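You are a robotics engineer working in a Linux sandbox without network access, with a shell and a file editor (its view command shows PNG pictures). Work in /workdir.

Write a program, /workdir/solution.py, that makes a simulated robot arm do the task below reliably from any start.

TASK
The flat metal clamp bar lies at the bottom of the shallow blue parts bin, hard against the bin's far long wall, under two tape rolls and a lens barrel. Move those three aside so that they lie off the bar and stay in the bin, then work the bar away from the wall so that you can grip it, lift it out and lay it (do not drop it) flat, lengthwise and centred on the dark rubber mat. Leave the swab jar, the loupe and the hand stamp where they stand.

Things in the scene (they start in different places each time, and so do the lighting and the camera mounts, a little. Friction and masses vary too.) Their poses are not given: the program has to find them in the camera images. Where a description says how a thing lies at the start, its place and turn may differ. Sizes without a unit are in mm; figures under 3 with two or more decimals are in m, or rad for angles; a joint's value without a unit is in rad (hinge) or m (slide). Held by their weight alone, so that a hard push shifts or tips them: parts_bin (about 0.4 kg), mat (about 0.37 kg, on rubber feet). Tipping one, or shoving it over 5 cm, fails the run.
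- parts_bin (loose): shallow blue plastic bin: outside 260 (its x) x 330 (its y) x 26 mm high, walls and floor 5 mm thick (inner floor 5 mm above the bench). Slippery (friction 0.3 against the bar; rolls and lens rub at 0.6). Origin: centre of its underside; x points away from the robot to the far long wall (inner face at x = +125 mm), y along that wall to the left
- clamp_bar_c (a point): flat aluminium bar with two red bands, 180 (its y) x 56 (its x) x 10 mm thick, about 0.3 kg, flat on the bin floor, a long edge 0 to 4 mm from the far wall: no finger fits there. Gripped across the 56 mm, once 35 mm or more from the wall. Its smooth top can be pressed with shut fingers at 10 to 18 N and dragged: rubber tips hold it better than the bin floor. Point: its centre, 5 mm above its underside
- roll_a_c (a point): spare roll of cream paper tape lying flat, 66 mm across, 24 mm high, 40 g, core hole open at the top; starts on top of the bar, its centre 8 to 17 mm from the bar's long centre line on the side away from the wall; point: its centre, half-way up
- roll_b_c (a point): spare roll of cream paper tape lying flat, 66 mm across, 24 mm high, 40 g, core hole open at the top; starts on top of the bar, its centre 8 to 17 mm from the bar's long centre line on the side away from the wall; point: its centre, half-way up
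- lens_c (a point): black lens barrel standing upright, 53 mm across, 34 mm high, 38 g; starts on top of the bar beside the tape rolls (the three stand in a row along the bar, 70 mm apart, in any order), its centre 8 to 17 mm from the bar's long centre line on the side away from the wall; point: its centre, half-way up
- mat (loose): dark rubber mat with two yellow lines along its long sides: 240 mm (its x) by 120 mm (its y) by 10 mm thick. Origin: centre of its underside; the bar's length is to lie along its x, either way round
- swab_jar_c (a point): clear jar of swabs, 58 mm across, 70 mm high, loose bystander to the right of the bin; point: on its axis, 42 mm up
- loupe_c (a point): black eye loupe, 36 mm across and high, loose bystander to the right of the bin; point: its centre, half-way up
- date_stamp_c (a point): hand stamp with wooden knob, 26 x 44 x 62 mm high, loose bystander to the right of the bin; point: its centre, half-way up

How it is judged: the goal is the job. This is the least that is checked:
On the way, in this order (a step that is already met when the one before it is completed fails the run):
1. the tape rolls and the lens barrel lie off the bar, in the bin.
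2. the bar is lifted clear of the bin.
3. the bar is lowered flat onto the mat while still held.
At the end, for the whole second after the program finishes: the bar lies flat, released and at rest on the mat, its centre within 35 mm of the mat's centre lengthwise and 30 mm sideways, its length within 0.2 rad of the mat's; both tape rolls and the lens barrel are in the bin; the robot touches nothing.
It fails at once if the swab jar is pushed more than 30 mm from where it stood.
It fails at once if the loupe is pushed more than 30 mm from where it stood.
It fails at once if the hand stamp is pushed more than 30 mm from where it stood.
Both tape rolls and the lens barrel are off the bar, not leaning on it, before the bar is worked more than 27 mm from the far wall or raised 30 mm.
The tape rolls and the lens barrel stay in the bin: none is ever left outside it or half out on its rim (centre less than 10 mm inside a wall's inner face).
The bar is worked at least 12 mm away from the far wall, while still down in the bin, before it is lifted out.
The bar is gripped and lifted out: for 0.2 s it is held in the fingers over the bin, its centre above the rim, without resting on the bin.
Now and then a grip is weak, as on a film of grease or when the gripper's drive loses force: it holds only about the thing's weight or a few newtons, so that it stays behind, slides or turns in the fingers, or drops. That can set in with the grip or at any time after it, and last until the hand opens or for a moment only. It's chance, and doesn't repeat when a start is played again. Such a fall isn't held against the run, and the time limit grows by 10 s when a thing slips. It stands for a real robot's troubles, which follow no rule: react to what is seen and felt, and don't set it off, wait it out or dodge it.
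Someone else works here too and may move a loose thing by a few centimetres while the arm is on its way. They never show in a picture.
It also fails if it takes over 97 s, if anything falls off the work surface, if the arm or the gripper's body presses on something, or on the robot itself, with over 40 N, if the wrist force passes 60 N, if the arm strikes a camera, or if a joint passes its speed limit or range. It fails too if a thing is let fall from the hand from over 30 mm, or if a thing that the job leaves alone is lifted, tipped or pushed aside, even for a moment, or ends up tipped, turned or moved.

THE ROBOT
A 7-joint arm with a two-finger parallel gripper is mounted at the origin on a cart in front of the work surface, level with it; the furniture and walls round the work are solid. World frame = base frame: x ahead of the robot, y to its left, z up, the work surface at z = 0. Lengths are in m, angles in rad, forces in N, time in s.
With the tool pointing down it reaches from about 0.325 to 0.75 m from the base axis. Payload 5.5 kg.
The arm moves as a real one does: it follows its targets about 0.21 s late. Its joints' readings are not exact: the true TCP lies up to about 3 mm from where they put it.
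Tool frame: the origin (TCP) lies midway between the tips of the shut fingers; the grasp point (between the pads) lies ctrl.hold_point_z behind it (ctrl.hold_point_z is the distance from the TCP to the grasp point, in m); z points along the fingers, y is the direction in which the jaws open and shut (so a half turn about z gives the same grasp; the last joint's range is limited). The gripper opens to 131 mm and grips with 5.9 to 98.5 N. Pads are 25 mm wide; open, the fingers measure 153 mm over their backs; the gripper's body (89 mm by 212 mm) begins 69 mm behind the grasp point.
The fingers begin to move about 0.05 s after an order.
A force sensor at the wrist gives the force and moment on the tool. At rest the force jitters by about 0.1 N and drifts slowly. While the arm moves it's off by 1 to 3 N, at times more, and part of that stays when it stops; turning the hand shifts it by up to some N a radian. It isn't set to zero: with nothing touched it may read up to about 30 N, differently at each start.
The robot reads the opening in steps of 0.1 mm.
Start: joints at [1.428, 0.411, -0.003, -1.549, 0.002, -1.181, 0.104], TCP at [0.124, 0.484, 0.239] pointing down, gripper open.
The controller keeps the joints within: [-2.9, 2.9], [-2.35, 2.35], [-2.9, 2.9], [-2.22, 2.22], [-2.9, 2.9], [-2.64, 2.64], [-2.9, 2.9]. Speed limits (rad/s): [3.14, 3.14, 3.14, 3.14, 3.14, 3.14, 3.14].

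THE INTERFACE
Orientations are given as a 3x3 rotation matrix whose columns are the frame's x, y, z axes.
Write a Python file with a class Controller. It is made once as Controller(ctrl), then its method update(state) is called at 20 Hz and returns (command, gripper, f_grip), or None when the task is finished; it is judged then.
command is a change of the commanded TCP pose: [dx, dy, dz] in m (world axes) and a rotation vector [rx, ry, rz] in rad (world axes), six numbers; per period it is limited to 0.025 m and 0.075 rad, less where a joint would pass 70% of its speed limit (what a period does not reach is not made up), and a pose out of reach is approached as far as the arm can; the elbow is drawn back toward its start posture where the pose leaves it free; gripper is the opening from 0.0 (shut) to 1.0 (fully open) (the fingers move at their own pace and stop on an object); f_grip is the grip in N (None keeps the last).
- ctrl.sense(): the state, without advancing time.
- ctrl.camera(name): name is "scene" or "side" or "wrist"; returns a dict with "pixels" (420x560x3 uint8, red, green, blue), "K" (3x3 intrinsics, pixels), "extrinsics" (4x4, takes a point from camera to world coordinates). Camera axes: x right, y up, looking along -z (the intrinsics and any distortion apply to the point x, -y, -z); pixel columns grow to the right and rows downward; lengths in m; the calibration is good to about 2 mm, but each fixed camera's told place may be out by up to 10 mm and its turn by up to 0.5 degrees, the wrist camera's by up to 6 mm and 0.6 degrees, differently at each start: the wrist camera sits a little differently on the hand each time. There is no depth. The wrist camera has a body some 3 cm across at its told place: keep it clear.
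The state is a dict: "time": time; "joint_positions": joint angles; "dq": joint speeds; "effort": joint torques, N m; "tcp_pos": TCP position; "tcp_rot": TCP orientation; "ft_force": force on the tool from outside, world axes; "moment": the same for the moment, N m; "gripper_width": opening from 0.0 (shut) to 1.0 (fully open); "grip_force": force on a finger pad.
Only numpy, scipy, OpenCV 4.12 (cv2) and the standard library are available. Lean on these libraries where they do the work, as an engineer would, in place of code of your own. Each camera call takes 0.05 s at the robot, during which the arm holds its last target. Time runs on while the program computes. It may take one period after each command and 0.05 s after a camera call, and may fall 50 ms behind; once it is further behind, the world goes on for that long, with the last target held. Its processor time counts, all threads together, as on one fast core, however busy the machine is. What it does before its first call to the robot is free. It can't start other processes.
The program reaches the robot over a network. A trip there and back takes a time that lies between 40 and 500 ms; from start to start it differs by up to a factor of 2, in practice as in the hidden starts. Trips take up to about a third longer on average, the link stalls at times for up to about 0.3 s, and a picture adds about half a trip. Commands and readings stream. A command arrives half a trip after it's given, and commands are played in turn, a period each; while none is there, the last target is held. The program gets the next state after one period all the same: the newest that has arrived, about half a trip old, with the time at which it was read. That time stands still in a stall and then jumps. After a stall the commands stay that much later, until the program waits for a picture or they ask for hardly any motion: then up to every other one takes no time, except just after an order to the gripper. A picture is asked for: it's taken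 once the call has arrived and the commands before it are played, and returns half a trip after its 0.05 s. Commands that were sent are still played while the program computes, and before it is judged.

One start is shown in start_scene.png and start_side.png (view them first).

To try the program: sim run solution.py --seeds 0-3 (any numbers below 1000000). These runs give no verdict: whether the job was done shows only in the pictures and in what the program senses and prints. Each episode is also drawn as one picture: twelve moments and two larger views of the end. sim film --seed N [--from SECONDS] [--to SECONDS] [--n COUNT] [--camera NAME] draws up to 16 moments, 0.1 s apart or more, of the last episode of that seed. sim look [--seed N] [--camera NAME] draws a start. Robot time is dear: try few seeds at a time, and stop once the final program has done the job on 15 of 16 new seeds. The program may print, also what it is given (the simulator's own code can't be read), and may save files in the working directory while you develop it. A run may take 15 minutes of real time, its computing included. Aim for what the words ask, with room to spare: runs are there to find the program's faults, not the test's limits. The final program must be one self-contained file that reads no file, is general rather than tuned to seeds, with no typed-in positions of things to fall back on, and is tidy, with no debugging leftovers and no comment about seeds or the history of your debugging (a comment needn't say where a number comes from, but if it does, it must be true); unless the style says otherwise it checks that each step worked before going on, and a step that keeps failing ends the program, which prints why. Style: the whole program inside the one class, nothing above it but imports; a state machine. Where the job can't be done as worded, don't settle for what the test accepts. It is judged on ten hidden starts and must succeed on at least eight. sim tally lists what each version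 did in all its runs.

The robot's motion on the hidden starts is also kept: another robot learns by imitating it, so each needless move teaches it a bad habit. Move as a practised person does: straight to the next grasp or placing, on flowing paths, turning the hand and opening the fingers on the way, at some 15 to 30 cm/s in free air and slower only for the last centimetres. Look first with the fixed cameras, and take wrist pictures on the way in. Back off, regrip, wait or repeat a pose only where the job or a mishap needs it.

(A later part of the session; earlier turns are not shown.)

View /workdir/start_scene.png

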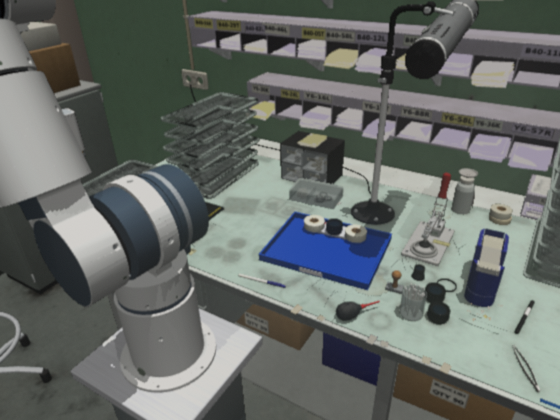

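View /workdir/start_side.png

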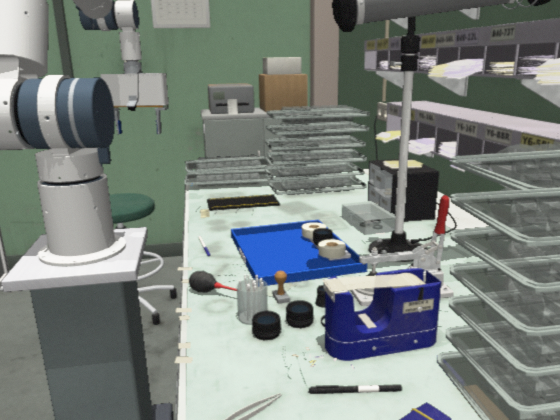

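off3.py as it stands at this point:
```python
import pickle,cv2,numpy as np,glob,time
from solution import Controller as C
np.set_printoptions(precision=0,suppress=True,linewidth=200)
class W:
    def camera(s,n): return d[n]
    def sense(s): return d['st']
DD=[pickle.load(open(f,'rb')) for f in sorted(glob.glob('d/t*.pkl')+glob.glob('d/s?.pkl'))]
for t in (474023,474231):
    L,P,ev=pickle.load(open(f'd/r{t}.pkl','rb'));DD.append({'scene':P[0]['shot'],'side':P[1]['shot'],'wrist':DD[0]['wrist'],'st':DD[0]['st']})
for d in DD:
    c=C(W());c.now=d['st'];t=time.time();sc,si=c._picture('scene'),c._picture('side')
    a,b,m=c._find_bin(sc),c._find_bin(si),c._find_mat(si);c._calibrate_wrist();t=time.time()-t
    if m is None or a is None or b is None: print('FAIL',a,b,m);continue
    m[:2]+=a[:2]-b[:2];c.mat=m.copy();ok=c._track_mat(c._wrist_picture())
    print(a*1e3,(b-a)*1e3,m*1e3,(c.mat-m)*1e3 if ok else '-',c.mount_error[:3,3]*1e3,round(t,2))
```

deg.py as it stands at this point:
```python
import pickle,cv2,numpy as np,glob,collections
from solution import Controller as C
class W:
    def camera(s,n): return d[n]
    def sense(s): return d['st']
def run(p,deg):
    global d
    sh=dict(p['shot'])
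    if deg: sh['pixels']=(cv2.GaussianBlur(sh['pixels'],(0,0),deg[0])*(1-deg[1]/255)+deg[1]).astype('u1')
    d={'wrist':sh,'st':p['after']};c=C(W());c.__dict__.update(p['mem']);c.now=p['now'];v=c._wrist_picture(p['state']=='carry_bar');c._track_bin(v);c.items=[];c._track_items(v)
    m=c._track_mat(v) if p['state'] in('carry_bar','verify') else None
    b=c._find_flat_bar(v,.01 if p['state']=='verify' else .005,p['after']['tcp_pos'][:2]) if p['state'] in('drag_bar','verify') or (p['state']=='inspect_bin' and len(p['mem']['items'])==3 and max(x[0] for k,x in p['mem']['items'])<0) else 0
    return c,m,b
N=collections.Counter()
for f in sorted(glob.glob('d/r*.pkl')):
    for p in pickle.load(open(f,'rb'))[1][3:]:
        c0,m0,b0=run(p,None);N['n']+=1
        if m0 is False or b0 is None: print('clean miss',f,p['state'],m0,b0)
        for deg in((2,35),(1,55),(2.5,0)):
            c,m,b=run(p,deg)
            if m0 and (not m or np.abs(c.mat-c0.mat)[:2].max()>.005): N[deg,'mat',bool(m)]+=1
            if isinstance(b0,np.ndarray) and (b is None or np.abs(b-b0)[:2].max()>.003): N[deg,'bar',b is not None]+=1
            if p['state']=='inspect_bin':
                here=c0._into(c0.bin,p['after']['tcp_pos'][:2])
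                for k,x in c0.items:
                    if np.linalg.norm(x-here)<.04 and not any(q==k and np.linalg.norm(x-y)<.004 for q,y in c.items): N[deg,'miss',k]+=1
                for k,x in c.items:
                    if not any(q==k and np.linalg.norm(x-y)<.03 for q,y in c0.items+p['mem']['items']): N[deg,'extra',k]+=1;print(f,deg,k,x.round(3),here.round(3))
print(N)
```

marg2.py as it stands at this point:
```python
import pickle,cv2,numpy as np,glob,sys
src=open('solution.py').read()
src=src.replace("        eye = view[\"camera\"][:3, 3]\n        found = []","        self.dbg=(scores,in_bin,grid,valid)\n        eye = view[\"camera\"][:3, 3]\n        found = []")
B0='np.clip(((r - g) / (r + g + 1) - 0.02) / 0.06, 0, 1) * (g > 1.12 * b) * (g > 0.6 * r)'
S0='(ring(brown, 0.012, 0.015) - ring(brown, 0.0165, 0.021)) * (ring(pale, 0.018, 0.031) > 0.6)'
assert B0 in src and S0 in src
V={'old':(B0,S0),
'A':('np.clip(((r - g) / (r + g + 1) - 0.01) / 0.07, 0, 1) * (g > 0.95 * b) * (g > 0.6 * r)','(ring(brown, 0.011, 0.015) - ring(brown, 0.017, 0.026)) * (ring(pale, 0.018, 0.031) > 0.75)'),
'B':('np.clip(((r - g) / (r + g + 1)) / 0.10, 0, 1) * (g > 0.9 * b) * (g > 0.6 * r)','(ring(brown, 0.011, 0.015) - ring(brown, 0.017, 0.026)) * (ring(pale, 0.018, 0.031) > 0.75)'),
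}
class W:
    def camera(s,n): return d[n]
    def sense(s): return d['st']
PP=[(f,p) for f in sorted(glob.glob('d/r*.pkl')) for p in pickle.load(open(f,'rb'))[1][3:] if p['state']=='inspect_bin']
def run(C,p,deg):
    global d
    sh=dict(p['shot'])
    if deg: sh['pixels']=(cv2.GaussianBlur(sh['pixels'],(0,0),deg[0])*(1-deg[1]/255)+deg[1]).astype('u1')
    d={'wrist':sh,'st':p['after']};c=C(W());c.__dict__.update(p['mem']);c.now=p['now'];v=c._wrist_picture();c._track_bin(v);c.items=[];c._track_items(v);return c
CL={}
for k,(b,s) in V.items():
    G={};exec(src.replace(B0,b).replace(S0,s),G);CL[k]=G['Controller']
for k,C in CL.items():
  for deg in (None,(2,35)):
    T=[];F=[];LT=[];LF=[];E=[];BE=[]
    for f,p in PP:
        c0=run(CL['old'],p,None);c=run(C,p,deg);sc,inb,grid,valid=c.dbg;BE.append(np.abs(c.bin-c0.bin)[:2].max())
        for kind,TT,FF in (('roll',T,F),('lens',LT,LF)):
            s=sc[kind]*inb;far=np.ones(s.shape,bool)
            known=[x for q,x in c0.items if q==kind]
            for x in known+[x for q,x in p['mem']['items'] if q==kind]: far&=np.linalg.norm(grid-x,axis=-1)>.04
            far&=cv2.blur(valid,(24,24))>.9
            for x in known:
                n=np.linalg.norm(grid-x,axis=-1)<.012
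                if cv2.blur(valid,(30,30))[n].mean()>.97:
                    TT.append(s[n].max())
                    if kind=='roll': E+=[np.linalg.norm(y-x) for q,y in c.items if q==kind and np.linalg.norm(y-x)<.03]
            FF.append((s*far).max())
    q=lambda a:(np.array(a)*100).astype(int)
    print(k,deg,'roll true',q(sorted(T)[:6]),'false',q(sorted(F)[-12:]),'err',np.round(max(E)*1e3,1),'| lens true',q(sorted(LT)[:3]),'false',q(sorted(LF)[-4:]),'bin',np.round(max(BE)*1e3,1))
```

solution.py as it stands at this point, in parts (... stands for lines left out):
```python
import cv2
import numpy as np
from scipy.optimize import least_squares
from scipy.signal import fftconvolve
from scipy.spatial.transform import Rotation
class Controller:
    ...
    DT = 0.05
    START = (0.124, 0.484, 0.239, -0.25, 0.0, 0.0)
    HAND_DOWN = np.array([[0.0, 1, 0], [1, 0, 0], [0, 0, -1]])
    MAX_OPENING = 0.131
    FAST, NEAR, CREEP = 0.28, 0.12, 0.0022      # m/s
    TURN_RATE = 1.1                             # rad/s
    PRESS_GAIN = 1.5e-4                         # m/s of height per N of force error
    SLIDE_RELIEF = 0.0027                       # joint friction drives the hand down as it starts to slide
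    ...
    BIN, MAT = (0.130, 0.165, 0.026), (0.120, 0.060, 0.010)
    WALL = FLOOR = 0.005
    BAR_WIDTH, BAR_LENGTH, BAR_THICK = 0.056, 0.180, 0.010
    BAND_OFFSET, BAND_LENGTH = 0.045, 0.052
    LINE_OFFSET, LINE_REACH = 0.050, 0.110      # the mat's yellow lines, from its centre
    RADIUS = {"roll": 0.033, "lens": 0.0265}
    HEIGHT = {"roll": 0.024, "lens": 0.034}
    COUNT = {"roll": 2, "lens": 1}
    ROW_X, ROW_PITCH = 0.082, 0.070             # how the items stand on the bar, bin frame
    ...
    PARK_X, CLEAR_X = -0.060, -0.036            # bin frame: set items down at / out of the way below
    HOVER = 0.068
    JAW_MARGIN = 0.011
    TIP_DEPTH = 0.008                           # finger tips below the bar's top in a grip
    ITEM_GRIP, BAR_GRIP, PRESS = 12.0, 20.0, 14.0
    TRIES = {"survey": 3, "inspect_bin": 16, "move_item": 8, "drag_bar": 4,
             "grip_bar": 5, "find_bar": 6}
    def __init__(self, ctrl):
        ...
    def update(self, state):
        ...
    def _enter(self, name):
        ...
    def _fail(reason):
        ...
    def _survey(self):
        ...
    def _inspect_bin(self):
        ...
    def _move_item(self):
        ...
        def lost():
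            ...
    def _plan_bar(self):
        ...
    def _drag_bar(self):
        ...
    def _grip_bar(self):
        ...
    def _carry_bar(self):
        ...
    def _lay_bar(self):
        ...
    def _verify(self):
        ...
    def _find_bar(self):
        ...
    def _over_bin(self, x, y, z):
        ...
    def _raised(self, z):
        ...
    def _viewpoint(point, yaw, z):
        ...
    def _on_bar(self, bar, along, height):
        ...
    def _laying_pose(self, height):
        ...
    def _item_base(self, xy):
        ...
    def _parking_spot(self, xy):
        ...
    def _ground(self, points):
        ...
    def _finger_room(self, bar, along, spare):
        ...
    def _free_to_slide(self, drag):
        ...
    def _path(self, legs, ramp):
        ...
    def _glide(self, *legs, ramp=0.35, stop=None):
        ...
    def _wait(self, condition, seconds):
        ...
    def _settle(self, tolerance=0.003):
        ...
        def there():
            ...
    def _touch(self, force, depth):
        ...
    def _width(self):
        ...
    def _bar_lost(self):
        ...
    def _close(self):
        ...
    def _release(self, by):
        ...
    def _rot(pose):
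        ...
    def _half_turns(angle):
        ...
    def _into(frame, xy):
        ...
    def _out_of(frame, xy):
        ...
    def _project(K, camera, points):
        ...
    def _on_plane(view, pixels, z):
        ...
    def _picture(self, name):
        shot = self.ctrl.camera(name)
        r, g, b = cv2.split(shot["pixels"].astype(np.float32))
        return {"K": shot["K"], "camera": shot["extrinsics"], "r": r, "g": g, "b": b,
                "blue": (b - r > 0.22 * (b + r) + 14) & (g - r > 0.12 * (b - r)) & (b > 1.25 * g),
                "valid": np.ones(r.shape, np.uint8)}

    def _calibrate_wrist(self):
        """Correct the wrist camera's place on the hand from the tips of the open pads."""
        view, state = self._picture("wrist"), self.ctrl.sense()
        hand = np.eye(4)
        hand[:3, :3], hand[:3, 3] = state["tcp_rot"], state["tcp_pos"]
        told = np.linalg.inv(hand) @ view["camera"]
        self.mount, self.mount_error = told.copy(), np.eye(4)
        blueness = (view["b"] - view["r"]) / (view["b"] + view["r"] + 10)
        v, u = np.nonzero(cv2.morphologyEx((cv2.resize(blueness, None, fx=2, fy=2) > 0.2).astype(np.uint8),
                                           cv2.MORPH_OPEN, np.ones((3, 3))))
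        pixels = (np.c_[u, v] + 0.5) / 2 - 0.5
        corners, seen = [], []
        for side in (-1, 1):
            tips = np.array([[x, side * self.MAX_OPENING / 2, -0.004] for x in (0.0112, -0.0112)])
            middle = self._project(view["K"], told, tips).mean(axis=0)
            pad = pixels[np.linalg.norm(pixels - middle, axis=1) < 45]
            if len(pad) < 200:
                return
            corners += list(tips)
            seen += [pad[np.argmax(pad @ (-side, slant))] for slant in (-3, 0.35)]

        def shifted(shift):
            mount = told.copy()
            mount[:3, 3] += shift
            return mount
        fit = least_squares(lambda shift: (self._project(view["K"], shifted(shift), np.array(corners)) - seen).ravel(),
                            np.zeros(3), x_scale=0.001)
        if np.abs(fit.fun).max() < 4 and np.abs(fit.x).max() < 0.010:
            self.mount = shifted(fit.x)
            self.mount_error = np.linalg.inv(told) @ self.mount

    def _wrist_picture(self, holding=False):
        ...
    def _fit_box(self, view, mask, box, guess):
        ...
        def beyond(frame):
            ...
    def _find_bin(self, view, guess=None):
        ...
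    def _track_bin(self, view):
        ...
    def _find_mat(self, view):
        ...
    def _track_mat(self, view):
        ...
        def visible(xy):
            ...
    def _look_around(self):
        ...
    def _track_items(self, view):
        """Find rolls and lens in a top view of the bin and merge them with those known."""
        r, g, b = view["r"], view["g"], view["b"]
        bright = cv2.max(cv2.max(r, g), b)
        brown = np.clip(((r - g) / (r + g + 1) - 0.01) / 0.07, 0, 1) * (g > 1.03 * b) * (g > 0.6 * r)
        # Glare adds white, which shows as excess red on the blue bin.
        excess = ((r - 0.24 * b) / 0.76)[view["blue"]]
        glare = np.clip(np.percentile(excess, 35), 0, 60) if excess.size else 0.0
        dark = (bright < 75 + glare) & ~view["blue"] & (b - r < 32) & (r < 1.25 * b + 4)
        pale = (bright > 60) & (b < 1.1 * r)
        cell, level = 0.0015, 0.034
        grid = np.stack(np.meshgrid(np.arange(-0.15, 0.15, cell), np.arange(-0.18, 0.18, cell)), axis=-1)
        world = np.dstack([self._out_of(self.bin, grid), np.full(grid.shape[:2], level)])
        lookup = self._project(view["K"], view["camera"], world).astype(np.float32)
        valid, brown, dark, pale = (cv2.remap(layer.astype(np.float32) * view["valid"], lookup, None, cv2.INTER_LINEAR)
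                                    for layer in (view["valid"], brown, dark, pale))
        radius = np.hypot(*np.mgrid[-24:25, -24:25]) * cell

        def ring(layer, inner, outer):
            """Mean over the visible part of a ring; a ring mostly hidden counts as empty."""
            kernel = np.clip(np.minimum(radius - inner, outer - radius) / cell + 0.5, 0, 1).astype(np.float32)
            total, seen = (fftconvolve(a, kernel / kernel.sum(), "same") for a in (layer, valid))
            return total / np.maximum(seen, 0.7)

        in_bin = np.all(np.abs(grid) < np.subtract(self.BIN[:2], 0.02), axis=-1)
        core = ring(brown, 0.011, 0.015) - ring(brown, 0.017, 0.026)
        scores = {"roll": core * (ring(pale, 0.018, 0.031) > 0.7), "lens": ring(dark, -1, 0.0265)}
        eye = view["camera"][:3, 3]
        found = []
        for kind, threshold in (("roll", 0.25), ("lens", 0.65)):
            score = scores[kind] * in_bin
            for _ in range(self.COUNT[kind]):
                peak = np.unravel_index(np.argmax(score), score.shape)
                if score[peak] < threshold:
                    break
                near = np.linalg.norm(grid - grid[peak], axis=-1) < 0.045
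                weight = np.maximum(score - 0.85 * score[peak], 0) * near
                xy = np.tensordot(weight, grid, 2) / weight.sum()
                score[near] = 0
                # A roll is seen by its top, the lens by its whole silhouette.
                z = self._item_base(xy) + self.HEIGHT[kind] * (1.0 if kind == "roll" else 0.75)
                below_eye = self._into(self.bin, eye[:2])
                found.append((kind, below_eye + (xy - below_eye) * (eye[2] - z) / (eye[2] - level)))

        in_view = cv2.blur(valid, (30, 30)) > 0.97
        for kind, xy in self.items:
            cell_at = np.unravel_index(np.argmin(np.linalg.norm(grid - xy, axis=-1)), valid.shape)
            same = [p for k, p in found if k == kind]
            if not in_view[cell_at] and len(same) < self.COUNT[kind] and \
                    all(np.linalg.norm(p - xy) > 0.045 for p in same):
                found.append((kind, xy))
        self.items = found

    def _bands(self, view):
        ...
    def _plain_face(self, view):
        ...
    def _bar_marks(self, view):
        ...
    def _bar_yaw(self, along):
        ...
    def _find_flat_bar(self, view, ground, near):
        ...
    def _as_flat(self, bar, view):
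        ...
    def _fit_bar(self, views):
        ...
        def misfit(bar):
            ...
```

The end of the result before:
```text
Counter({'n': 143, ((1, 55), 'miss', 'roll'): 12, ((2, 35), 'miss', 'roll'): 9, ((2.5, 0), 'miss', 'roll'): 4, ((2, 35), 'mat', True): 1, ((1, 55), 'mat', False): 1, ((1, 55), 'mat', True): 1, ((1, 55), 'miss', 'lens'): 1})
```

```bash
cd /workdir; python3 - <<'E'
s=open('solution.py').read()
i=s.index('        bright = cv2.max(cv2.max(r, g), b)\n');j=s.index('        pale = (bright')
s=s[:i]+'''        # Glare adds white, which shows as excess red on the blue bin.
        excess = ((r - 0.24 * b) / 0.76)[view["blue"]]
        glare = np.clip(np.percentile(excess, 35), 0, 60) if excess.size else 0.0
        bright = cv2.max(cv2.max(r, g), b)
        redness = (r - g) / np.maximum(r + g - 2 * glare, 20)
        brown = np.clip((redness - 0.01) / 0.07, 0, 1) * (g > b + 1) * (redness < 0.25)
        dark = (bright < 75 + glare) & ~view["blue"] & (b - r < 32) & (r < 1.25 * b + 4)
'''+s[j:]
open('solution.py','w').write(s)
s=open('deg.py').read().replace("N[deg,'miss',k]+=1","N[deg,'miss',k]+=1;print(f,deg,k,x.round(3),[y.round(3) for q,y in c.items if q==k],(c.bin-c0.bin).round(3))")
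open('deg.py','w').write(s)
E
OMP_NUM_THREADS=1 python3 deg.py
```

```text
d/r449837.pkl (1, 55) roll [0.087 0.064] [array([0.067, 0.065])] [ 0.02  -0.004 -0.003]
d/r456354.pkl (1, 55) roll [0.086 0.056] [array([0.075, 0.04 ])] [0.01  0.016 0.012]
d/r457180.pkl (2, 35) roll [0.001 0.098] [] [-0.001 -0.001  0.001]
d/r457180.pkl (2.5, 0) roll [0.001 0.098] [] [ 0.    -0.     0.001]
d/r466716.pkl (1, 55) roll [0.082 0.106] [array([0.059, 0.105])] [0.022 0.001 0.001]
d/r472443.pkl (2.5, 0) roll [0.015 0.039] [] [-0.    -0.    -0.003]
d/r473376.pkl (2, 35) roll [0.093 0.019] [0.097 0.077]
d/r473376.pkl (1, 55) lens [0.082 0.064] [array([0.088, 0.064])] [-0.006 -0.001 -0.   ]
d/r473376.pkl (1, 55) roll [0.095 0.02 ] [0.097 0.077]
Counter({'n': 143, ((1, 55), 'miss', 'roll'): 3, ((2.5, 0), 'miss', 'roll'): 2, ((2, 35), 'mat', True): 1, ((1, 55), 'mat', False): 1, ((2, 35), 'miss', 'roll'): 1, ((1, 55), 'mat', True): 1, ((2, 35), 'extra', 'roll'): 1, ((1, 55), 'miss', 'lens'): 1, ((1, 55), 'extra', 'roll'): 1})
```

```bash
cd /workdir; python3 - <<'E'
s=open('solution.py').read()
i=s.index('        return {"K": shot');j=s.index('    def _calibrate_wrist')
s=s[:i]+'''        vivid = (b - r > 0.22 * (b + r) + 14) & (b > 1.25 * g)
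        washed_out = (b - r > 0.05 * (b + r) + 18) & (b - g > 0.62 * (b - r))
        return {"K": shot["K"], "camera": shot["extrinsics"], "r": r, "g": g, "b": b,
                "blue": (vivid | washed_out) & (g - r > 0.12 * (b - r)), "valid": np.ones(r.shape, np.uint8)}

'''+s[j:]
open('solution.py','w').write(s)
E
OMP_NUM_THREADS=1 python3 deg.py; OMP_NUM_THREADS=1 python3 off3.py | cut -c1-75; echo 0 > k.txt; echo '[{1:.115,3:.09,5:.13},{1:.10,3:.06,5:.138},{1:.135,3:.125,4:.105}]' > at.txt; cat solution.py devtail.py inj2.py > dev.py; for s in 18 19 21; do sim run dev.py --seeds $s | grep -vE "drawn|1 run"| cut -c1-150; done
```

```text
d/r456354.pkl (2, 35) lens [ 0.082 -0.079] [ 0.072 -0.079]
d/r456354.pkl (1, 55) lens [ 0.081 -0.08 ] [ 0.072 -0.079]
d/r457180.pkl (2, 35) roll [0.001 0.097] [] [ 0.    -0.     0.002]
d/r457180.pkl (2.5, 0) roll [0.001 0.097] [] [ 0.    -0.     0.003]
d/r472443.pkl (2.5, 0) roll [0.015 0.039] [] [-0.     0.     0.001]
d/r473376.pkl (2, 35) roll [0.092 0.017] [0.097 0.076]
d/r473376.pkl (1, 55) roll [0.088 0.02 ] [0.097 0.076]
d/r480715.pkl (2, 35) lens [0.083 0.041] [0.086 0.065]
d/r480715.pkl (1, 55) lens [0.082 0.042] [0.086 0.065]
Counter({'n': 143, ((2, 35), 'extra', 'lens'): 2, ((1, 55), 'extra', 'lens'): 2, ((2.5, 0), 'miss', 'roll'): 2, ((2, 35), 'mat', True): 1, ((1, 55), 'mat', False): 1, ((2, 35), 'miss', 'roll'): 1, ((1, 55), 'mat', True): 1, ((2, 35), 'extra', 'roll'): 1, ((1, 55), 'extra', 'roll'): 1})
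[ 544.   22. -211.] [-7.  2. 13.] [416. 311. -12.] [-13.  11.  80.] [-3.  2
[ 553.  -11. -172.] [ 9. 10. 12.] [ 431.  339. -112.] [  3. -12. -10.] [-3.
[500. -87.  39.] [  8. -13. -22.] [498. 205. 142.] - [-2. -1. -3.] 0.13
[499.  20. 136.] [  2. -15. -25.] [ 403.  329. -142.] [-7. 11.  8.] [ 2.  1
[ 555.  -96. -166.] [ 0. -6.  7.] [414. 331. -13.] [-1. -2.  9.] [-2. -3.  
[520. -32. -67.] [-3. 17. -2.] [434. 227.  51.] - [-4. -7.  0.] 0.12
[ 509.  -87. -175.] [-1.  5. -5.] [ 456.  373. -194.] [-14.  -6. -43.] [-4.
[ 557.  -41. -127.] [-1. 15. 16.] [ 497.  253. -191.] [  3.   8. -92.] [-1.
[ 509.  -71. -193.] [-1. -1. -3.] [ 497.  260. -173.] [ -5.  19. -16.] [-5.
[ 545. -102.  -10.] [ -7. -17. -22.] [ 452.  237. -224.] [-11.  22. -35.] [
[547. -64. -31.] [18. 19. -9.] [435. 353. 105.] [ 6. 10. 27.] [ 0. -1.  2.]
[536.  50. -68.] [-0.  7. -3.] [458. 345. 264.] [ -9.  -3. -48.] [-8. -3. -
[ 578.   23. -197.] [-24. -13.   5.] [474. 289. 136.] [-19.  30.  66.] [-2.
[559. -36.  43.] [ -6.  -5. -30.] [ 440.  380. -230.] [ -3.   7. -51.] [1. 
[496. -22.  44.] [  0. -16. -16.] [435. 289. 217.] [  2.  11. -26.] [-3.  2
[582.  59.   4.] [  0. -21. -22.] [436. 350.  -4.] [ -6.   9. -84.] [-7. -2
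[501. -83. 106.] [-11.  -7.   3.] [419. 203. 154.] - [-3. -2.  2.] 0.13
[ 557. -155.   66.] [-21. -11. -11.] [461. 318. 185.] [-8. 37. 39.] [ 1. -3
[ 489.  -14. -111.] [37. 13. -8.] [397. 359.  63.] [19.  4. -8.] [ 0. -2.  
[499.  -7.  67.] [ 7. 13. -5.] [455. 317. 291.] [ -4.  -1. -41.] [-3.  1. -
[ 551.  -54. -131.] [-23. -17.  -3.] [ 511.  205. -193.] [-20.  -3. -14.] [
[486. -90. 162.] [  2.   3. -36.] [438. 167. 384.] - [-1.  2. -1.] 0.13
[ 556. -113. -123.] [ 8. -7. 11.] [ 424.  318. -152.] [-5. 15. 13.] [0. 0. 
[ 509. -104.  -61.] [22. 26. -3.] [428. 240. -69.] [  3.  -1. -21.] [-1.  1
[ 520.  -89. -142.] [  2. -27.   8.] [ 422.  205. -145.] [  7.  21. -33.] [
[535. -27.  79.] [  3.   6. -15.] [414. 262. -99.] [ -4. -25. -75.] [-2. -0
[483. -44. 183.] [  7.   5. -14.] [ 434.  306. -270.] [  4.   3. -43.] [ 1.
[ 557. -128.   27.] [3. 7. 1.] [501. 177. -16.] - [-6. -5. -3.] 0.13
[569.  34.  -3.] [ 2. -4. -5.] [418. 314. -20.] [  0.  24. -60.] [-2.  2. -
[ 514.  -90. -105.] [-3. 47. -4.] [401. 291.  74.] - [-4.  1.  1.] 0.12
[ 530.  -83. -137.] [ 9. 16.  4.] [ 460.  279. -311.] [-8. -4. 17.] [-1.  0
[ 528. -129.  -65.] [  2.   4. -21.] [493. 238. -53.] [-10.  13. -15.] [-1.
[510.   5. 189.] [-24. -11.  -1.] [450. 301. -40.] [-18. -11. -91.] [-0. -1
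[ 543.   17. -140.] [28. 16. -3.] [428. 286. 294.] [ 9. 10. -6.] [-2. -5.  
[ 515.  -60. -138.] [ 13.  32. -12.] [405. 375. 141.] [  3.  -8. -19.] [-3.
[ 549. -113. -122.] [-0.  2. -3.] [ 474.  134. -101.] - [-4. -2. -2.] 0.11
[574. -27. -45.] [ -4. -15. -17.] [425. 313. -79.] [  6.  19. -58.] [-5. -6
[539. -60.  44.] [-4. -8. -7.] [514. 224. -78.] [   2.  -21. -123.] [-3. -6
[ 568.  -63. -147.] [-13.  19.   6.] [408. 381. -12.] [ -6. -59.  81.] [-3.
[ 503.   22. -201.] [19. 27. 16.] [444. 374.  47.] [-42. -52.  21.] [-3.  2
seed 18: ran (40.68 s, 0.07 s of it while the program computed)
  peaks (forces smoothed over 0.04 s; joint_speed as a share of its limit): {'wrist_N': 34.97, 'joint_speed': 0.43}; upsets: ['mat was moved 35 mm at 
  printed:
    drop at {1: 0.115, 3: 0.09, 5: 0.13}
    3.7 inspect_bin bin[567, -18, -181] []
    3.7 move_item bin[556, -12, -179] [('r', [88, 9]), ('l', [86, 77])]
    9.4 inspect_bin
    9.4 move_item bin[557, -12, -180] [('r', [88, 8]), ('l', [-63, 91])]
    14.0 inspect_bin
    14.0 move_item bin[558, -12, -182] [('r', [-59, 8]), ('r', [84, -63]), ('l', [-63, 91])]
    17.6 inspect_bin
    17.6 move_item bin[558, -12, -182] [('r', [-59, 8]), ('r', [-17, -73]), ('l', [-63, 91])]
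    21.9 inspect_bin
    21.9 plan_bar bin[557, -12, -180] [('r', [-59, 10]), ('r', [-59, -83]), ('l', [-58, 93])]
    21.9 drag_bar bar[653, -23, 15, -193, 0, 0] inbin[96, 7] drag[-43, 8, 0] at[0, 8] zerr0.0 flat1
    28.1 plan_bar bin[556, -12, -181] [('r', [-59, 10]), ('r', [-59, -83]), ('l', [-58, 93])]
    28.1 grip_bar bar[612, -15, 15, -180, 0, 0] inbin[55, 7] drag[-43, 8, 0] at[0, 8] zerr-0.5 flat1
    29.7 carry_bar mat[409, 300, 257]
    30.4 find_bar
    31.1 plan_bar bin[557, -12, -179] [('r', [-60, 9]), ('l', [-60, 91]), ('r', [-59, -83])]
    31.1 grip_bar bar[606, -15, 15, -187, 0, 0] inbin[49, 5] drag[-43, 8, 0] at[0, 8] zerr-0.5 flat1
    33.3 carry_bar mat[409, 300, 257]
    35.1 lay_bar mat[434, 322, 234]
    38.4 verify
    39.1 done mat[433, 321, 238] final[0, 1, -12]
    tag 453756 visits {'inspect_bin': 5, 'move_item': 4, 'plan_bar': 3, 'grip_bar': 2, 'carry_bar': 2}
seed 19: ran (41.18 s, 0.13 s of it while the program computed)
  peaks (forces smoothed over 0.04 s; joint_speed as a share of its limit): {'wrist_N': 25.64, 'joint_speed': 0.44}
  printed:
    drop at {1: 0.1, 3: 0.06, 5: 0.138}
    3.8 inspect_bin bin[527, -21, -175] []
    3.8 move_item bin[539, -23, -191] [('r', [80, 21]), ('r', [81, 90])]
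    8.1 inspect_bin
    8.1 move_item bin[539, -25, -192] [('r', [-33, 101]), ('r', [80, 21])]
    12.4 inspect_bin
    12.4 move_item bin[540, -24, -192] [('r', [80, 21]), ('r', [-58, 110])]
    16.1 inspect_bin
    16.1 move_item bin[540, -24, -192] [('r', [-59, 110]), ('r', [-10, 26])]
    20.6 inspect_bin
    20.6 move_item bin[540, -24, -192] [('r', [-59, 26]), ('l', [85, -49]), ('r', [-59, 110])]
    25.8 inspect_bin
    25.8 plan_bar bin[540, -24, -195] [('r', [-59, 27]), ('r', [-58, 111]), ('l', [-54, -53])]
    25.8 drag_bar bar[636, -23, 15, -201, 0, 0] inbin[94, 20] drag[-41, 8, 0] at[0, 8] zerr0.0 flat1
    32.2 plan_bar bin[538, -24, -195] [('r', [-59, 27]), ('r', [-58, 111]), ('l', [-54, -53])]
    32.2 grip_bar bar[596, -15, 15, -186, 0, 0] inbin[55, 20] drag[-41, 8, 0] at[0, 8] zerr-0.5 flat1
    33.7 carry_bar mat[403, 336, 163]
    35.7 lay_bar mat[419, 346, 148]
    38.9 verify
    39.6 done mat[418, 345, 151] final[0, 2, 4]
    tag 457180 visits {'inspect_bin': 6, 'move_item': 5, 'plan_bar': 2}
seed 21: ran (32.72 s)
  peaks (forces smoothed over 0.04 s; joint_speed as a share of its limit): {'wrist_N': 22.09, 'joint_speed': 0.42}
  printed:
    drop at {1: 0.135, 3: 0.125, 4: 0.105}
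    3.4 inspect_bin bin[556, 27, -173] []
    3.4 move_item bin[534, 16, -171] [('r', [80, 110]), ('l', [87, 38])]
    8.7 inspect_bin
    8.7 move_item bin[533, 16, -171] [('r', [-58, 118]), ('l', [88, 39])]
    13.3 inspect_bin
    13.3 move_item bin[533, 16, -174] [('r', [87, -28]), ('l', [-63, 41]), ('r', [-58, 118])]
    18.3 inspect_bin
    18.3 plan_bar bin[533, 16, -171] [('r', [-58, 117]), ('r', [-58, -37]), ('l', [-59, 41])]
    18.3 drag_bar bar[634, 38, 15, -167, 0, 0] inbin[96, 39] drag[-43, 7, 0] at[0, 8] zerr0.0 flat1
    24.2 plan_bar bin[533, 16, -170] [('r', [-58, 117]), ('r', [-58, -37]), ('l', [-59, 41])]
    24.2 grip_bar bar[592, 46, 15, -167, 0, 0] inbin[53, 40] drag[-43, 7, 0] at[0, 8] zerr-0.5 flat1
    25.5 carry_bar mat[429, 369, -126]
    27.7 lay_bar mat[405, 378, -151]
    30.5 verify
    31.2 done mat[404, 377, -152] final[-1, 1, 0]
    tag 465455 visits {'inspect_bin': 4, 'move_item': 3, 'plan_bar': 2}
```

```bash
cd /workdir; python3 - <<'E'
s=open('solution.py').read()
def rep(a,b):
    global s
    assert s.count(a)==1,(a,s.count(a)); s=s.replace(a,b)
rep('(bright < 75 + glare) & ~view["blue"] & (b - r < 32) & (r < 1.25 * b + 4)','(bright < 75 + glare) & ~bin_shade & (r < 1.25 * b + 4)')
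rep('        dark = (bright < 75','        bin_shade = (b - glare > 2.4 * np.maximum(r - glare, 0) + 4) & (b - g > 0.6 * (b - r)) & (b - g > 14)\n        dark = (bright < 75')
open('solution.py','w').write(s)
s=open('marg2.py').read()
s=s[:s.index("B0=")]+"V={'old':('@@','@@')};B0=S0='@@'\n"+s[s.index("class W"):]
s=s.replace("(None,(2,35))","(None,(2,35),(1,55))").replace("[:3]","[:8]")
open('marg2.py','w').write(s)
E
OMP_NUM_THREADS=1 python3 deg.py;OMP_NUM_THREADS=1 python3 marg2.py; python3 - <<'E'
import pickle,numpy as np
for t,i in((456354,5),(480715,3)):
    L,P,ev=pickle.load(open(f'/workdir/d/r{t}.pkl','rb'));im=P[i]['shot']['pixels'].astype(int)[:290,150:350].reshape(-1,3);im=im[im.max(1)<80]
    u,n=np.unique(im//6*6,axis=0,return_counts=True);print([(u[k].tolist(),int(n[k])) for k in np.argsort(-n)[:14]])
E
```

```text
d/r457180.pkl (2.5, 0) roll [-0.01   0.026] [array([-0.058,  0.11 ])] [ 0.    -0.     0.001]
d/r472443.pkl (2.5, 0) roll [0.015 0.039] [] [-0.     0.     0.001]
d/r473376.pkl (2, 35) roll [0.092 0.017] [0.097 0.076]
d/r473376.pkl (1, 55) roll [0.088 0.02 ] [0.097 0.076]
Counter({'n': 152, ((2.5, 0), 'miss', 'roll'): 2, ((2, 35), 'mat', True): 1, ((1, 55), 'mat', False): 1, ((2, 35), 'bar', False): 1, ((1, 55), 'bar', False): 1, ((2.5, 0), 'bar', False): 1, ((1, 55), 'mat', True): 1, ((2, 35), 'extra', 'roll'): 1, ((1, 55), 'extra', 'roll'): 1})
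old None roll true [42 43 48 54 54 56] false [5 5 5 6 6 6 7 7 7 8 8 8] err 0.0 | lens true [71 73 90 91 94 95 96 96] false [31 32 32 34] bin 0.0
old (2, 35) roll true [39 40 44 46 47 49] false [10 10 11 12 13 13 13 13 13 14 15 17] err 1.2 | lens true [79 82 94 94 94 95 96 96] false [31 31 32 35] bin 1.1
old (1, 55) roll true [43 44 48 53 53 55] false [ 7  7  7  7  8  8  8  9  9 10 10 21] err 0.6 | lens true [91 96 96 97 97 97 97 97] false [33 33 35 36] bin 0.4
[([24, 30, 48], 551), ([30, 30, 36], 494), ([30, 30, 42], 416), ([30, 36, 48], 391), ([18, 36, 72], 369), ([24, 36, 48], 331), ([24, 36, 54], 289), ([30, 36, 42], 283), ([24, 30, 54], 265), ([30, 36, 54], 243), ([24, 30, 42], 236), ([36, 42, 60], 205), ([36, 48, 66], 187), ([36, 48, 72], 160)]
[([48, 48, 54], 307), ([36, 42, 54], 299), ([30, 36, 60], 281), ([48, 54, 66], 255), ([30, 42, 60], 195), ([30, 36, 54], 178), ([36, 42, 60], 171), ([54, 54, 60], 167), ([24, 30, 54], 136), ([42, 42, 54], 130), ([48, 54, 72], 128), ([36, 42, 66], 110), ([48, 48, 60], 108), ([30, 36, 48], 101)]
```

```bash
cd /workdir; sed -i 's/(b - g > 14)/(b - g > 19)/; s/("lens", 0.65)/("lens", 0.6)/' solution.py; OMP_NUM_THREADS=1 python3 marg2.py; sed -n 1,330p solution.py
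```

```text
old None roll true [42 43 48 54 54 56] false [5 5 5 6 6 6 7 7 7 8 8 8] err 0.0 | lens true [89 89 90 94 96 96 96 96] false [30 31 31 32] bin 0.0
old (2, 35) roll true [39 40 44 46 47 49] false [10 10 11 12 13 13 13 13 13 14 15 17] err 1.2 | lens true [87 94 94 95 96 96 96 96] false [31 31 31 32] bin 1.1
old (1, 55) roll true [43 44 48 53 53 55] false [ 7  7  7  7  8  8  8  9  9 10 10 21] err 0.6 | lens true [94 96 96 97 97 97 97 97] false [33 33 33 36] bin 0.4
import cv2
import numpy as np
from scipy.optimize import least_squares
from scipy.signal import fftconvolve
from scipy.spatial.transform import Rotation


class Controller:
    """Clears the clamp bar, drags it off the bin wall and lays it on the mat.

    A state machine: each state is a generator method that yields once per
    control period and returns the name of the next state.

        survey -> inspect_bin <-> move_item
                  inspect_bin -> plan_bar <-> drag_bar
                                 plan_bar -> grip_bar -> carry_bar -> lay_bar -> verify -> done
        A bar that is lost or lies badly goes through find_bar back to plan_bar.

    Poses are [x, y, z, yaw, tilt about y, tilt about x].  At zero angles the
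    hand points down with its jaws along x, and the bar's length lies along y.
    The bar's pose is that of the middle of its top face.
    """

    # Robot
    DT = 0.05
    START = (0.124, 0.484, 0.239, -0.25, 0.0, 0.0)
    HAND_DOWN = np.array([[0.0, 1, 0], [1, 0, 0], [0, 0, -1]])
    MAX_OPENING = 0.131
    FAST, NEAR, CREEP = 0.28, 0.12, 0.0022      # m/s
    TURN_RATE = 1.1                             # rad/s
    PRESS_GAIN = 1.5e-4                         # m/s of height per N of force error
    SLIDE_RELIEF = 0.0027                       # joint friction drives the hand down as it starts to slide

    # Things; boxes are half-length in x, half-length in y and height
    BIN, MAT = (0.130, 0.165, 0.026), (0.120, 0.060, 0.010)
    WALL = FLOOR = 0.005
    BAR_WIDTH, BAR_LENGTH, BAR_THICK = 0.056, 0.180, 0.010
    BAND_OFFSET, BAND_LENGTH = 0.045, 0.052
    LINE_OFFSET, LINE_REACH = 0.050, 0.110      # the mat's yellow lines, from its centre
    RADIUS = {"roll": 0.033, "lens": 0.0265}
    HEIGHT = {"roll": 0.024, "lens": 0.034}
    COUNT = {"roll": 2, "lens": 1}
    ROW_X, ROW_PITCH = 0.082, 0.070             # how the items stand on the bar, bin frame

    # Plan
    PARK_X, CLEAR_X = -0.060, -0.036            # bin frame: set items down at / out of the way below
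    HOVER = 0.068
    JAW_MARGIN = 0.011
    TIP_DEPTH = 0.008                           # finger tips below the bar's top in a grip
    ITEM_GRIP, BAR_GRIP, PRESS = 12.0, 20.0, 14.0
    TRIES = {"survey": 3, "inspect_bin": 16, "move_item": 8, "drag_bar": 4,
             "grip_bar": 5, "find_bar": 6}

    def __init__(self, ctrl):
        cv2.setNumThreads(1)
        self.ctrl = ctrl
        self.now = None                         # newest robot state
        self.pose = np.array(self.START)        # commanded pose
        self.opening, self.grip = self.MAX_OPENING, self.ITEM_GRIP
        self.open_above = None                  # (height, opening) to take up once that high
        self.mount = self.mount_error = None    # wrist camera on the hand
        self.bin = self.mat = None              # x, y, yaw
        self.items = []                         # (kind, xy in the bin frame), newest first
        self.item = None                        # the one to move next
        self.search_y = self.ROW_PITCH          # where along the row to look next
        self.row_y = 0.0                        # middle of the row, and so of the bar
        self.bar = None
        self.bar_flat = True                    # its height follows from what it lies on
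        self.z_error = 0.0                      # height reading minus true height, by touch
        self.drag = np.zeros(3)
        self.grip_at = (0.0, self.TIP_DEPTH)    # along the bar, below its top
        self.visits = {}
        self._enter("survey")

    # ------------------------------------------------------------ state machine

    def update(self, state):
        self.now = state
        before = self.pose.copy()
        while self.action is not None:
            try:
                next(self.action)
                break
            except StopIteration as finished:
                self._enter(finished.value)
        if self.action is None:
            return None
        if self.open_above and state["tcp_pos"][2] > self.open_above[0]:
            self.opening, self.open_above = self.open_above[1], None
        turn = Rotation.from_matrix(self._rot(self.pose) @ self._rot(before).T).as_rotvec()
        command = np.r_[self.pose[:3] - before[:3], turn]
        return command, self.opening / self.MAX_OPENING, self.grip

    def _enter(self, name):
        self.visits[name] = self.visits.get(name, 0) + 1
        if self.visits[name] > self.TRIES.get(name, np.inf):
            name = self._fail(f"step '{name}' did not work in {self.TRIES[name]} tries")
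        self.state = name
        self.action = None if name in ("done", "failed") else getattr(self, "_" + name)()

    @staticmethod
    def _fail(reason):
        print("Giving up:", reason)
        return "failed"

    # ------------------------------------------------------------------- states

    def _survey(self):
        """Find bin and mat in the fixed cameras and head for the first item."""
        scene, side = self._picture("scene"), self._picture("side")
        self.bin = self._find_bin(scene)
        bin_from_side, self.mat = self._find_bin(side), self._find_mat(side)
        if self.bin is None or self.mat is None:
            yield
            return "survey"
        if bin_from_side is not None:           # the side camera's grazing view is biased in range
            self.mat[:2] += self.bin[:2] - bin_from_side[:2]
        self._calibrate_wrist()
        yield from self._glide((self._over_bin(self.ROW_X, self.search_y, 0.10), self.FAST), ramp=0.6)
        return "inspect_bin"

    def _inspect_bin(self):
        """Look from where the hand is and decide what to move next."""
        view = self._wrist_picture()
        self._track_bin(view)
        self._track_items(view)
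        here = self._into(self.bin, self.pose[:2])
        in_the_way = [item for item in self.items if item[1][0] > self.CLEAR_X]
        if in_the_way:
            self.item = max(in_the_way, key=lambda item: item[1][1])
            if np.linalg.norm(self.item[1] - here) < 0.06:
                return "move_item"
            spot = (*self.item[1], self.HOVER)
        else:
            self.bar = self._find_flat_bar(view, self.FLOOR, self._out_of(self.bin, (self.ROW_X, self.row_y)))
            if len(self.items) == 3 and self.bar is not None:
                return "plan_bar"
            spot = (self.ROW_X, self.search_y, self.HOVER)
            if self.pose[2] > 0.12 or len(self.items) == 3 or np.linalg.norm(spot[:2] - here) < 0.04:
                spot = (0.0, -0.05, 0.20) if self.pose[2] < 0.17 else (0.05, -0.09, 0.14)
        self.opening = self.MAX_OPENING
        yield from self._glide((self._over_bin(*spot), self.FAST))
        return "inspect_bin"

    def _move_item(self):
        """Pick one item off the bar and set it down on the bin's near side."""
        kind, xy = self.item
        self.items = [item for item in self.items if item is not self.item]
        base = self._item_base(xy)
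        z = self.BIN[2] + 0.0045 if base > self.FLOOR else 0.021    # by the wall, stay above the rim
        if self.visits["move_item"] == 1:
            self.row_y = xy[1] - self.ROW_PITCH
        self.search_y = max(min(self.search_y, xy[1] - self.ROW_PITCH), self.row_y - self.ROW_PITCH)
        self.opening, self.grip = 2 * (self.RADIUS[kind] + self.JAW_MARGIN), self.ITEM_GRIP
        self.open_above = None
        above = self._over_bin(*xy, min(self.pose[2], 0.062))
        yield from self._glide((above, 0.2), (self._over_bin(*xy, z), self.NEAR))
        yield from self._settle()
        yield from self._close()

        held = self._width()
        park = self._parking_spot(xy)
        down = z - base + self.FLOOR

        def lost():
            return self._width() < max(held - 0.008, 0.025)

        # Were the item to slip out, the fingers would shut above it.  So the tips go
        # no lower than its top would be until they are known to hold it at that height.
        top = self.FLOOR + self.HEIGHT[kind]
        low = min(top - 0.001, down + 0.008)
        if not lost():
            yield from self._glide((self._raised(z + 0.013), 0.10),
                                   (self._over_bin(*(xy + 0.4 * (park - xy)), z + 0.010), 0.22),
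                                   (self._over_bin(*(xy + 0.7 * (park - xy)), low), 0.22),
                                   (self._over_bin(*park, low), 0.22), stop=lost)
            yield from self._wait(lambda: lost() or self.now["tcp_pos"][2] < top and
                                  np.linalg.norm(self.now["tcp_pos"][:2] - self.pose[:2]) < 0.05, 0.7)
        if not lost():
            yield from self._glide((self._raised(down), 0.06), ramp=0.25, stop=lost)
            yield from self._settle(0.002)
        next_opening = 2 * (self.RADIUS["roll"] + self.JAW_MARGIN)
        if lost():
            # Rise with the fingers as they are: the item may lie right beside them.
            self.opening, self.open_above = self._width(), (0.055, self.MAX_OPENING)
            middle = (self._into(self.bin, self.pose[:2]) + xy) / 2
            yield from self._glide((self._raised(self.HOVER), self.NEAR),
                                   (self._over_bin(*middle, 0.10), self.FAST))
            return "inspect_bin"
        yield from self._release(0.010)
        self.items.insert(0, (kind, park))

        waiting = [p for _, p in self.items if p[0] > self.CLEAR_X]
        if waiting:
            spot = max(waiting, key=lambda p: p[1])
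        elif len(self.items) < 3:
            spot = (self.ROW_X, self.search_y)
        else:
            spot, next_opening = (self.ROW_X - 0.02, self.row_y - 0.04), 0.0
        self.open_above = (self.FLOOR + self.HEIGHT[kind] + 0.008, next_opening)
        yield from self._glide((self._raised(self.HOVER - 0.004), 0.18),
                               (self._over_bin(*spot, self.HOVER), self.FAST))
        return "inspect_bin"

    def _plan_bar(self):
        """Grip the bar if the fingers have room beside it, else drag it until they have."""
        yield from ()                           # deciding takes no period
        for along in (0.0, 0.02, -0.02, 0.04, -0.04):
            depth = self._finger_room(self.bar, along, 0.006)
            if depth > 0.0055:
                self.grip_at = (along, depth)
                return "grip_bar"
        across = self._rot(self.bar)[:, 0] * (1, 1, 0)
        for distance in np.arange(0.010, 0.100, 0.002):
            for drag in (-distance * across, distance * across):
                moved = self.bar + np.r_[drag, 0, 0, 0]
                if self._finger_room(moved, 0.0, 0.023) > 0.0055 and self._free_to_slide(drag):
                    self.drag = drag
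                    return "drag_bar"
        return self._fail("no room for the fingers beside the bar, and nowhere to drag it")

    def _drag_bar(self):
        """Press on the bar with shut fingers and slide it."""
        self.opening, self.grip, self.open_above = 0.0, 30.0, None
        top = self.bar[2] + self.z_error
        spot = np.r_[self.bar[:2], top + 0.0035, self.bar[3], 0, 0]
        above = spot.copy()
        above[2] = min(self.pose[2], top + 0.025)
        yield from self._glide((above, 0.2), (spot, 0.08))
        yield from self._settle(0.0015)
        zero = self.now["ft_force"][2]
        if not (yield from self._touch(zero + 1.5, 0.010)):
            return "find_bar"
        if self.bar_flat:
            self.z_error = self.now["tcp_pos"][2] - self.bar[2]

        path = self._path([(self.pose + np.r_[self.drag, 0, 0, 0], 0.04)], 0.7)
        for period, pose in enumerate([*path, *[path[-1]] * 3]):
            self.pose[:2] = pose[:2]
            if period < 4:
                self.pose[2] += self.SLIDE_RELIEF / 4
            elif period > 12:                   # by now the readings show the slide
                self.pose[2] += (self.now["ft_force"][2] - zero - self.PRESS) * self.PRESS_GAIN * self.DT
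            yield

        self.open_above = (top + 0.002, self.BAR_WIDTH + 2 * self.JAW_MARGIN)
        yield from self._glide((self._raised(top + 0.016), 0.08))
        yield from self._wait(lambda: self._width() > self.BAR_WIDTH, 1.0)
        if not self.bar_flat:
            return "find_bar"
        view = self._wrist_picture()
        self._track_bin(view)
        bar = self._find_flat_bar(view, self.bar[2] - self.BAR_THICK, self.pose[:2])
        if bar is None:
            return "find_bar"
        self.bar = bar
        return "plan_bar"

    def _grip_bar(self):
        """Straddle the bar and close on it."""
        along, depth = self.grip_at
        self.opening, self.open_above = self.BAR_WIDTH + 2 * self.JAW_MARGIN, None
        self.grip = self.BAR_GRIP + 1200 * abs(along)
        over = min(0.03, self.pose[2] - self.bar[2] - self.z_error)
        yield from self._glide((self._on_bar(self.bar, along, over), 0.2),
                               (self._on_bar(self.bar, along, -depth if self.bar_flat else -0.002), 0.07))
        yield from self._settle(0.002)
        if not self.bar_flat:
            if (yield from self._touch(self.now["ft_force"][2] + 2.0, depth - 0.002)):
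                self.pose[2] = self.now["tcp_pos"][2] + 0.0005
        yield from self._close()
        if abs(self._width() - self.BAR_WIDTH) > 0.004:
            yield from self._release(0.010)
            return "find_bar"
        return "carry_bar"

    def _carry_bar(self):
        """Lift the bar and swing it toward the mat, with a fresh look at the mat on the way in."""
        if np.all(np.abs(self._into(self.mat, self.bar[:2])) < self.MAT[:2]):
            yield from self._glide((self._raised(self.pose[2] + 0.03), self.NEAR), stop=self._bar_lost)
            yield from self._settle()
            return "find_bar" if self._bar_lost() else "lay_bar"
        legs = [(self._raised(max(self.pose[2] + 0.025, 0.058)), 0.14)]
        for height in (0.05, 0.15):
            look = self._laying_pose(height)
            look[:2] = self._out_of(self.mat, (0.0, -0.085))        # the bar would hide the mat from right above
            yield from self._glide(*legs, (look, self.FAST), ramp=0.45, stop=self._bar_lost)
            if self._bar_lost():
                return "find_bar"
            if self._track_mat(self._wrist_picture(holding=True)):
                return "lay_bar"
            legs = []
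        return self._fail("the mat is not where it was seen")

    def _lay_bar(self):
        """Lower the bar until the mat carries it, and let go."""
        # As with the items: the tips stop level with a fallen bar's top until the grip is confirmed there.
        yield from self._glide((self._laying_pose(0.028), 0.2), (self._laying_pose(self.grip_at[1] - 0.001), 0.07),
                               stop=self._bar_lost)
        zero = self.now["ft_force"][2]          # the arm is still well above its target
        yield from self._settle(0.002)
        if not self._bar_lost():
            yield from self._glide((self._laying_pose(0.002), 0.012), ramp=0.15, stop=self._bar_lost)
        if self._bar_lost():
            return "find_bar"
        touched = yield from self._touch(zero + 3.5, 0.010)
        if self._bar_lost():
            return "find_bar"
        if not touched:
            return self._fail("the bar did not meet the mat")
        self.pose[2] = self.now["tcp_pos"][2]
        yield from self._release(0.024)
        return "verify"

    def _verify(self):
        """Rise clear and check how the bar lies."""
        for pose in (self._raised(0.10), self._viewpoint(self.pose, self.pose[3], 0.14)):
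            yield from self._glide((pose, 0.2))
            view = self._wrist_picture()
            self._track_mat(view)
            bar = self._find_flat_bar(view, self.MAT[2], self.mat[:2])
            if bar is not None:
                skew = self._half_turns(bar[3] - self.mat[2] + np.pi / 2)
                centred = np.all(np.abs(self._into(self.mat, bar[:2])) < (0.024, 0.018)) and abs(skew) < 0.1
                return "done" if centred else "find_bar"
        return "find_bar"

    def _find_bar(self):
        """After a mishap: find the bar wherever and however it lies."""
        self.opening, self.open_above = self._width(), (0.055, self.MAX_OPENING)
```

```bash
cd /workdir; python3 - <<'E'
s=open('solution.py').read()
def rep(a,b):
    global s
    assert s.count(a)==1,(a,s.count(a)); s=s.replace(a,b)
rep("    HAND_DOWN = np.array([[0.0, 1, 0], [1, 0, 0], [0, 0, -1]])\n","")
rep("-0.25, 0.0, 0.0)\n","-0.25, 0.0, 0.0)     # the arm's commanded start pose\n")
rep(", newest first","");rep("self.items.insert(0, (kind, park))","self.items.append((kind, park))")
rep('''                                   (self._over_bin(*middle, 0.10), self.FAST))
''','''                                   (self._over_bin(*middle, 0.10), self.FAST))
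            yield from self._wait(lambda: self._width() > 0.10, 0.8)
''')
rep('''        for along in (0.0, 0.02, -0.02, 0.04, -0.04):
            depth = self._finger_room(self.bar, along, 0.006)
''','''        spare = 0.006 if "grip_bar" in self.visits else 0.014       # at first, 35 mm from the wall
        for along in (0.0, 0.02, -0.02, 0.04, -0.04):
            depth = self._finger_room(self.bar, along, spare)
''')
rep("self._finger_room(moved, 0.0, 0.023)","self._finger_room(moved, 0.0, 0.025)")
rep('''        if self.bar_flat:
            self.z_error = self.now["tcp_pos"][2] - self.bar[2]
''','')
rep('''            yield

        self.open_above = (top''','''            yield
        if self.bar_flat and self.now["ft_force"][2] - zero > self.PRESS / 3:
            self.z_error = self.now["tcp_pos"][2] - self.bar[2]

        self.open_above = (top''')
rep('''                centred = np.all(np.abs(self._into(self.mat, bar[:2])) < (0.024, 0.018)) and abs(skew) < 0.1
                return "done" if centred else "find_bar"
''','''                offset = np.abs(self._into(self.mat, bar[:2]))
                if np.any(offset > (0.024, 0.018)) or abs(skew) > 0.1:
                    break
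                print(f"Done: the bar lies {1000 * offset[0]:.0f} mm lengthwise and {1000 * offset[1]:.0f} mm "
                      f"sideways from the mat's centre, turned {abs(skew):.2f} rad")
                return "done"
''')
rep('''        """After a mishap: find the bar wherever and however it lies."""
''','''        """After a mishap: find the bar wherever and however it lies."""
        print("The bar is not where it should be; looking for it")
''')
rep('''            # Rise with the fingers as they are''','''            print(f"The {kind} is not in the fingers; looking again")
            # Rise with the fingers as they are''')
open('solution.py','w').write(s)
E
echo 0 > k.txt; echo '[0.05]' > at.txt; cat > inj3.py <<'E'
B2=Controller
class Controller(B2):
    left=None
    def update(s,st):
        r=super().update(st)
        if r and s.state=='lay_bar' and s.left is None and s.pose[2]<0.026: s.left=2
        if r and s.left: s.left-=1; return r[0],.55,r[2]
        return r
E
cat solution.py devtail.py inj3.py > dev.py; sim run dev.py --seeds 22-23 | cut -c1-150; sed -n '335,$p' solution.py | awk 'length>120' 
```

```text
seed 22: ran (40.4 s, 0.12 s of it while the program computed)
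  peaks (forces smoothed over 0.04 s; joint_speed as a share of its limit): {'wrist_N': 42.9, 'joint_speed': 0.43}
  printed:
    3.7 inspect_bin bin[546, -96, 44] []
    3.7 move_item bin[559, -93, 58] [('r', [82, 41]), ('r', [81, 110])]
    9.3 inspect_bin
    9.3 move_item bin[559, -93, 58] [('r', [-59, 117]), ('r', [82, 41])]
    14.0 inspect_bin
    14.0 move_item bin[559, -93, 58] [('r', [-60, 39]), ('r', [-54, 114]), ('l', [78, -29])]
    18.3 inspect_bin
    18.3 plan_bar bin[559, -93, 59] [('r', [-59, 116]), ('r', [-60, 39]), ('l', [-57, -38])]
    18.3 drag_bar bar[650, -48, 15, 48, 0, 0] inbin[94, 40] drag[-44, -2, 0] at[0, 8] zerr0.0 flat1
    24.7 plan_bar bin[559, -93, 57] [('r', [-59, 116]), ('r', [-60, 39]), ('l', [-57, -38])]
    24.7 grip_bar bar[609, -51, 15, 62, 0, 0] inbin[53, 40] drag[-44, -2, 0] at[0, 8] zerr-0.6 flat1
    26.2 carry_bar mat[433, 313, 70]
    28.4 lay_bar mat[449, 310, 98]
    30.0 find_bar
    The bar is not where it should be; looking for it
    32.7 plan_bar bin[559, -97, 59] [('r', [-60, 120]), ('r', [-60, 39]), ('l', [-57, -38])]
    32.7 grip_bar bar[446, 306, 20, -1478, 0, 0] inbin[-89, 409] drag[-44, -2, 0] at[0, 8] zerr-0.6 flat1
    34.6 carry_bar mat[449, 309, 96]
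    35.4 lay_bar mat[449, 309, 96]
    38.1 verify
    Done: the bar lies 0 mm lengthwise and 1 mm sideways from the mat's centre, turned 0.01 rad
    38.9 done mat[449, 309, 97] final[0, 1, -8]
    tag 482319 visits {'inspect_bin': 4, 'move_item': 3, 'plan_bar': 3, 'grip_bar': 2, 'carry_bar': 2, 'lay_bar': 2}
seed 23: ran (40.26 s, 0.12 s of it while the program computed)
  peaks (forces smoothed over 0.04 s; joint_speed as a share of its limit): {'wrist_N': 30.93, 'joint_speed': 0.38}; upsets: ['mat was moved 27 mm at 
  printed:
    3.5 inspect_bin bin[535, 61, -169] []
    3.5 move_item bin[528, 61, -165] [('r', [83, 101]), ('l', [79, 29])]
    8.1 inspect_bin
    8.1 move_item bin[528, 60, -165] [('r', [-58, 112]), ('l', [79, 30])]
    12.8 inspect_bin
    12.8 move_item bin[529, 60, -165] [('r', [85, -39]), ('l', [-59, 32]), ('r', [-58, 112])]
    17.3 inspect_bin
    17.3 plan_bar bin[529, 60, -163] [('r', [-60, -51]), ('r', [-58, 112]), ('l', [-59, 32])]
    17.3 drag_bar bar[627, 73, 15, -169, 0, 0] inbin[95, 29] drag[-45, 8, 0] at[0, 8] zerr0.0 flat1
    23.5 plan_bar bin[528, 60, -163] [('r', [-60, -51]), ('r', [-58, 112]), ('l', [-59, 32])]
    23.5 grip_bar bar[584, 82, 15, -166, 0, 0] inbin[52, 30] drag[-45, 8, 0] at[0, 8] zerr-0.5 flat1
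    25.0 carry_bar mat[413, 314, 61]
    28.0 lay_bar mat[437, 350, 246]
    30.0 find_bar
    The bar is not where it should be; looking for it
    32.6 plan_bar bin[525, 57, -166] [('r', [-60, 114]), ('l', [-61, 34]), ('r', [-60, -51])]
    32.6 grip_bar bar[435, 348, 20, -1319, 0, 0] inbin[-137, 272] drag[-45, 8, 0] at[0, 8] zerr-0.5 flat1
    34.5 carry_bar mat[436, 349, 249]
    35.3 lay_bar mat[436, 349, 249]
    38.0 verify
    Done: the bar lies 1 mm lengthwise and 0 mm sideways from the mat's centre, turned 0.01 rad
    38.7 done mat[436, 349, 249] final[-1, 0, 10]
    tag 467054 visits {'inspect_bin': 4, 'move_item': 3, 'plan_bar': 3, 'grip_bar': 2, 'carry_bar': 2, 'lay_bar': 2}
seed 22 drawn, picture: /workdir/pics/film_70_22.png
seed 23 drawn, picture: /workdir/pics/film_70_23.png
2 run
                outline = self._project(view["K"], view["camera"], np.c_[self._out_of(frame, corners[:, :2]), corners[:, 2]])
```

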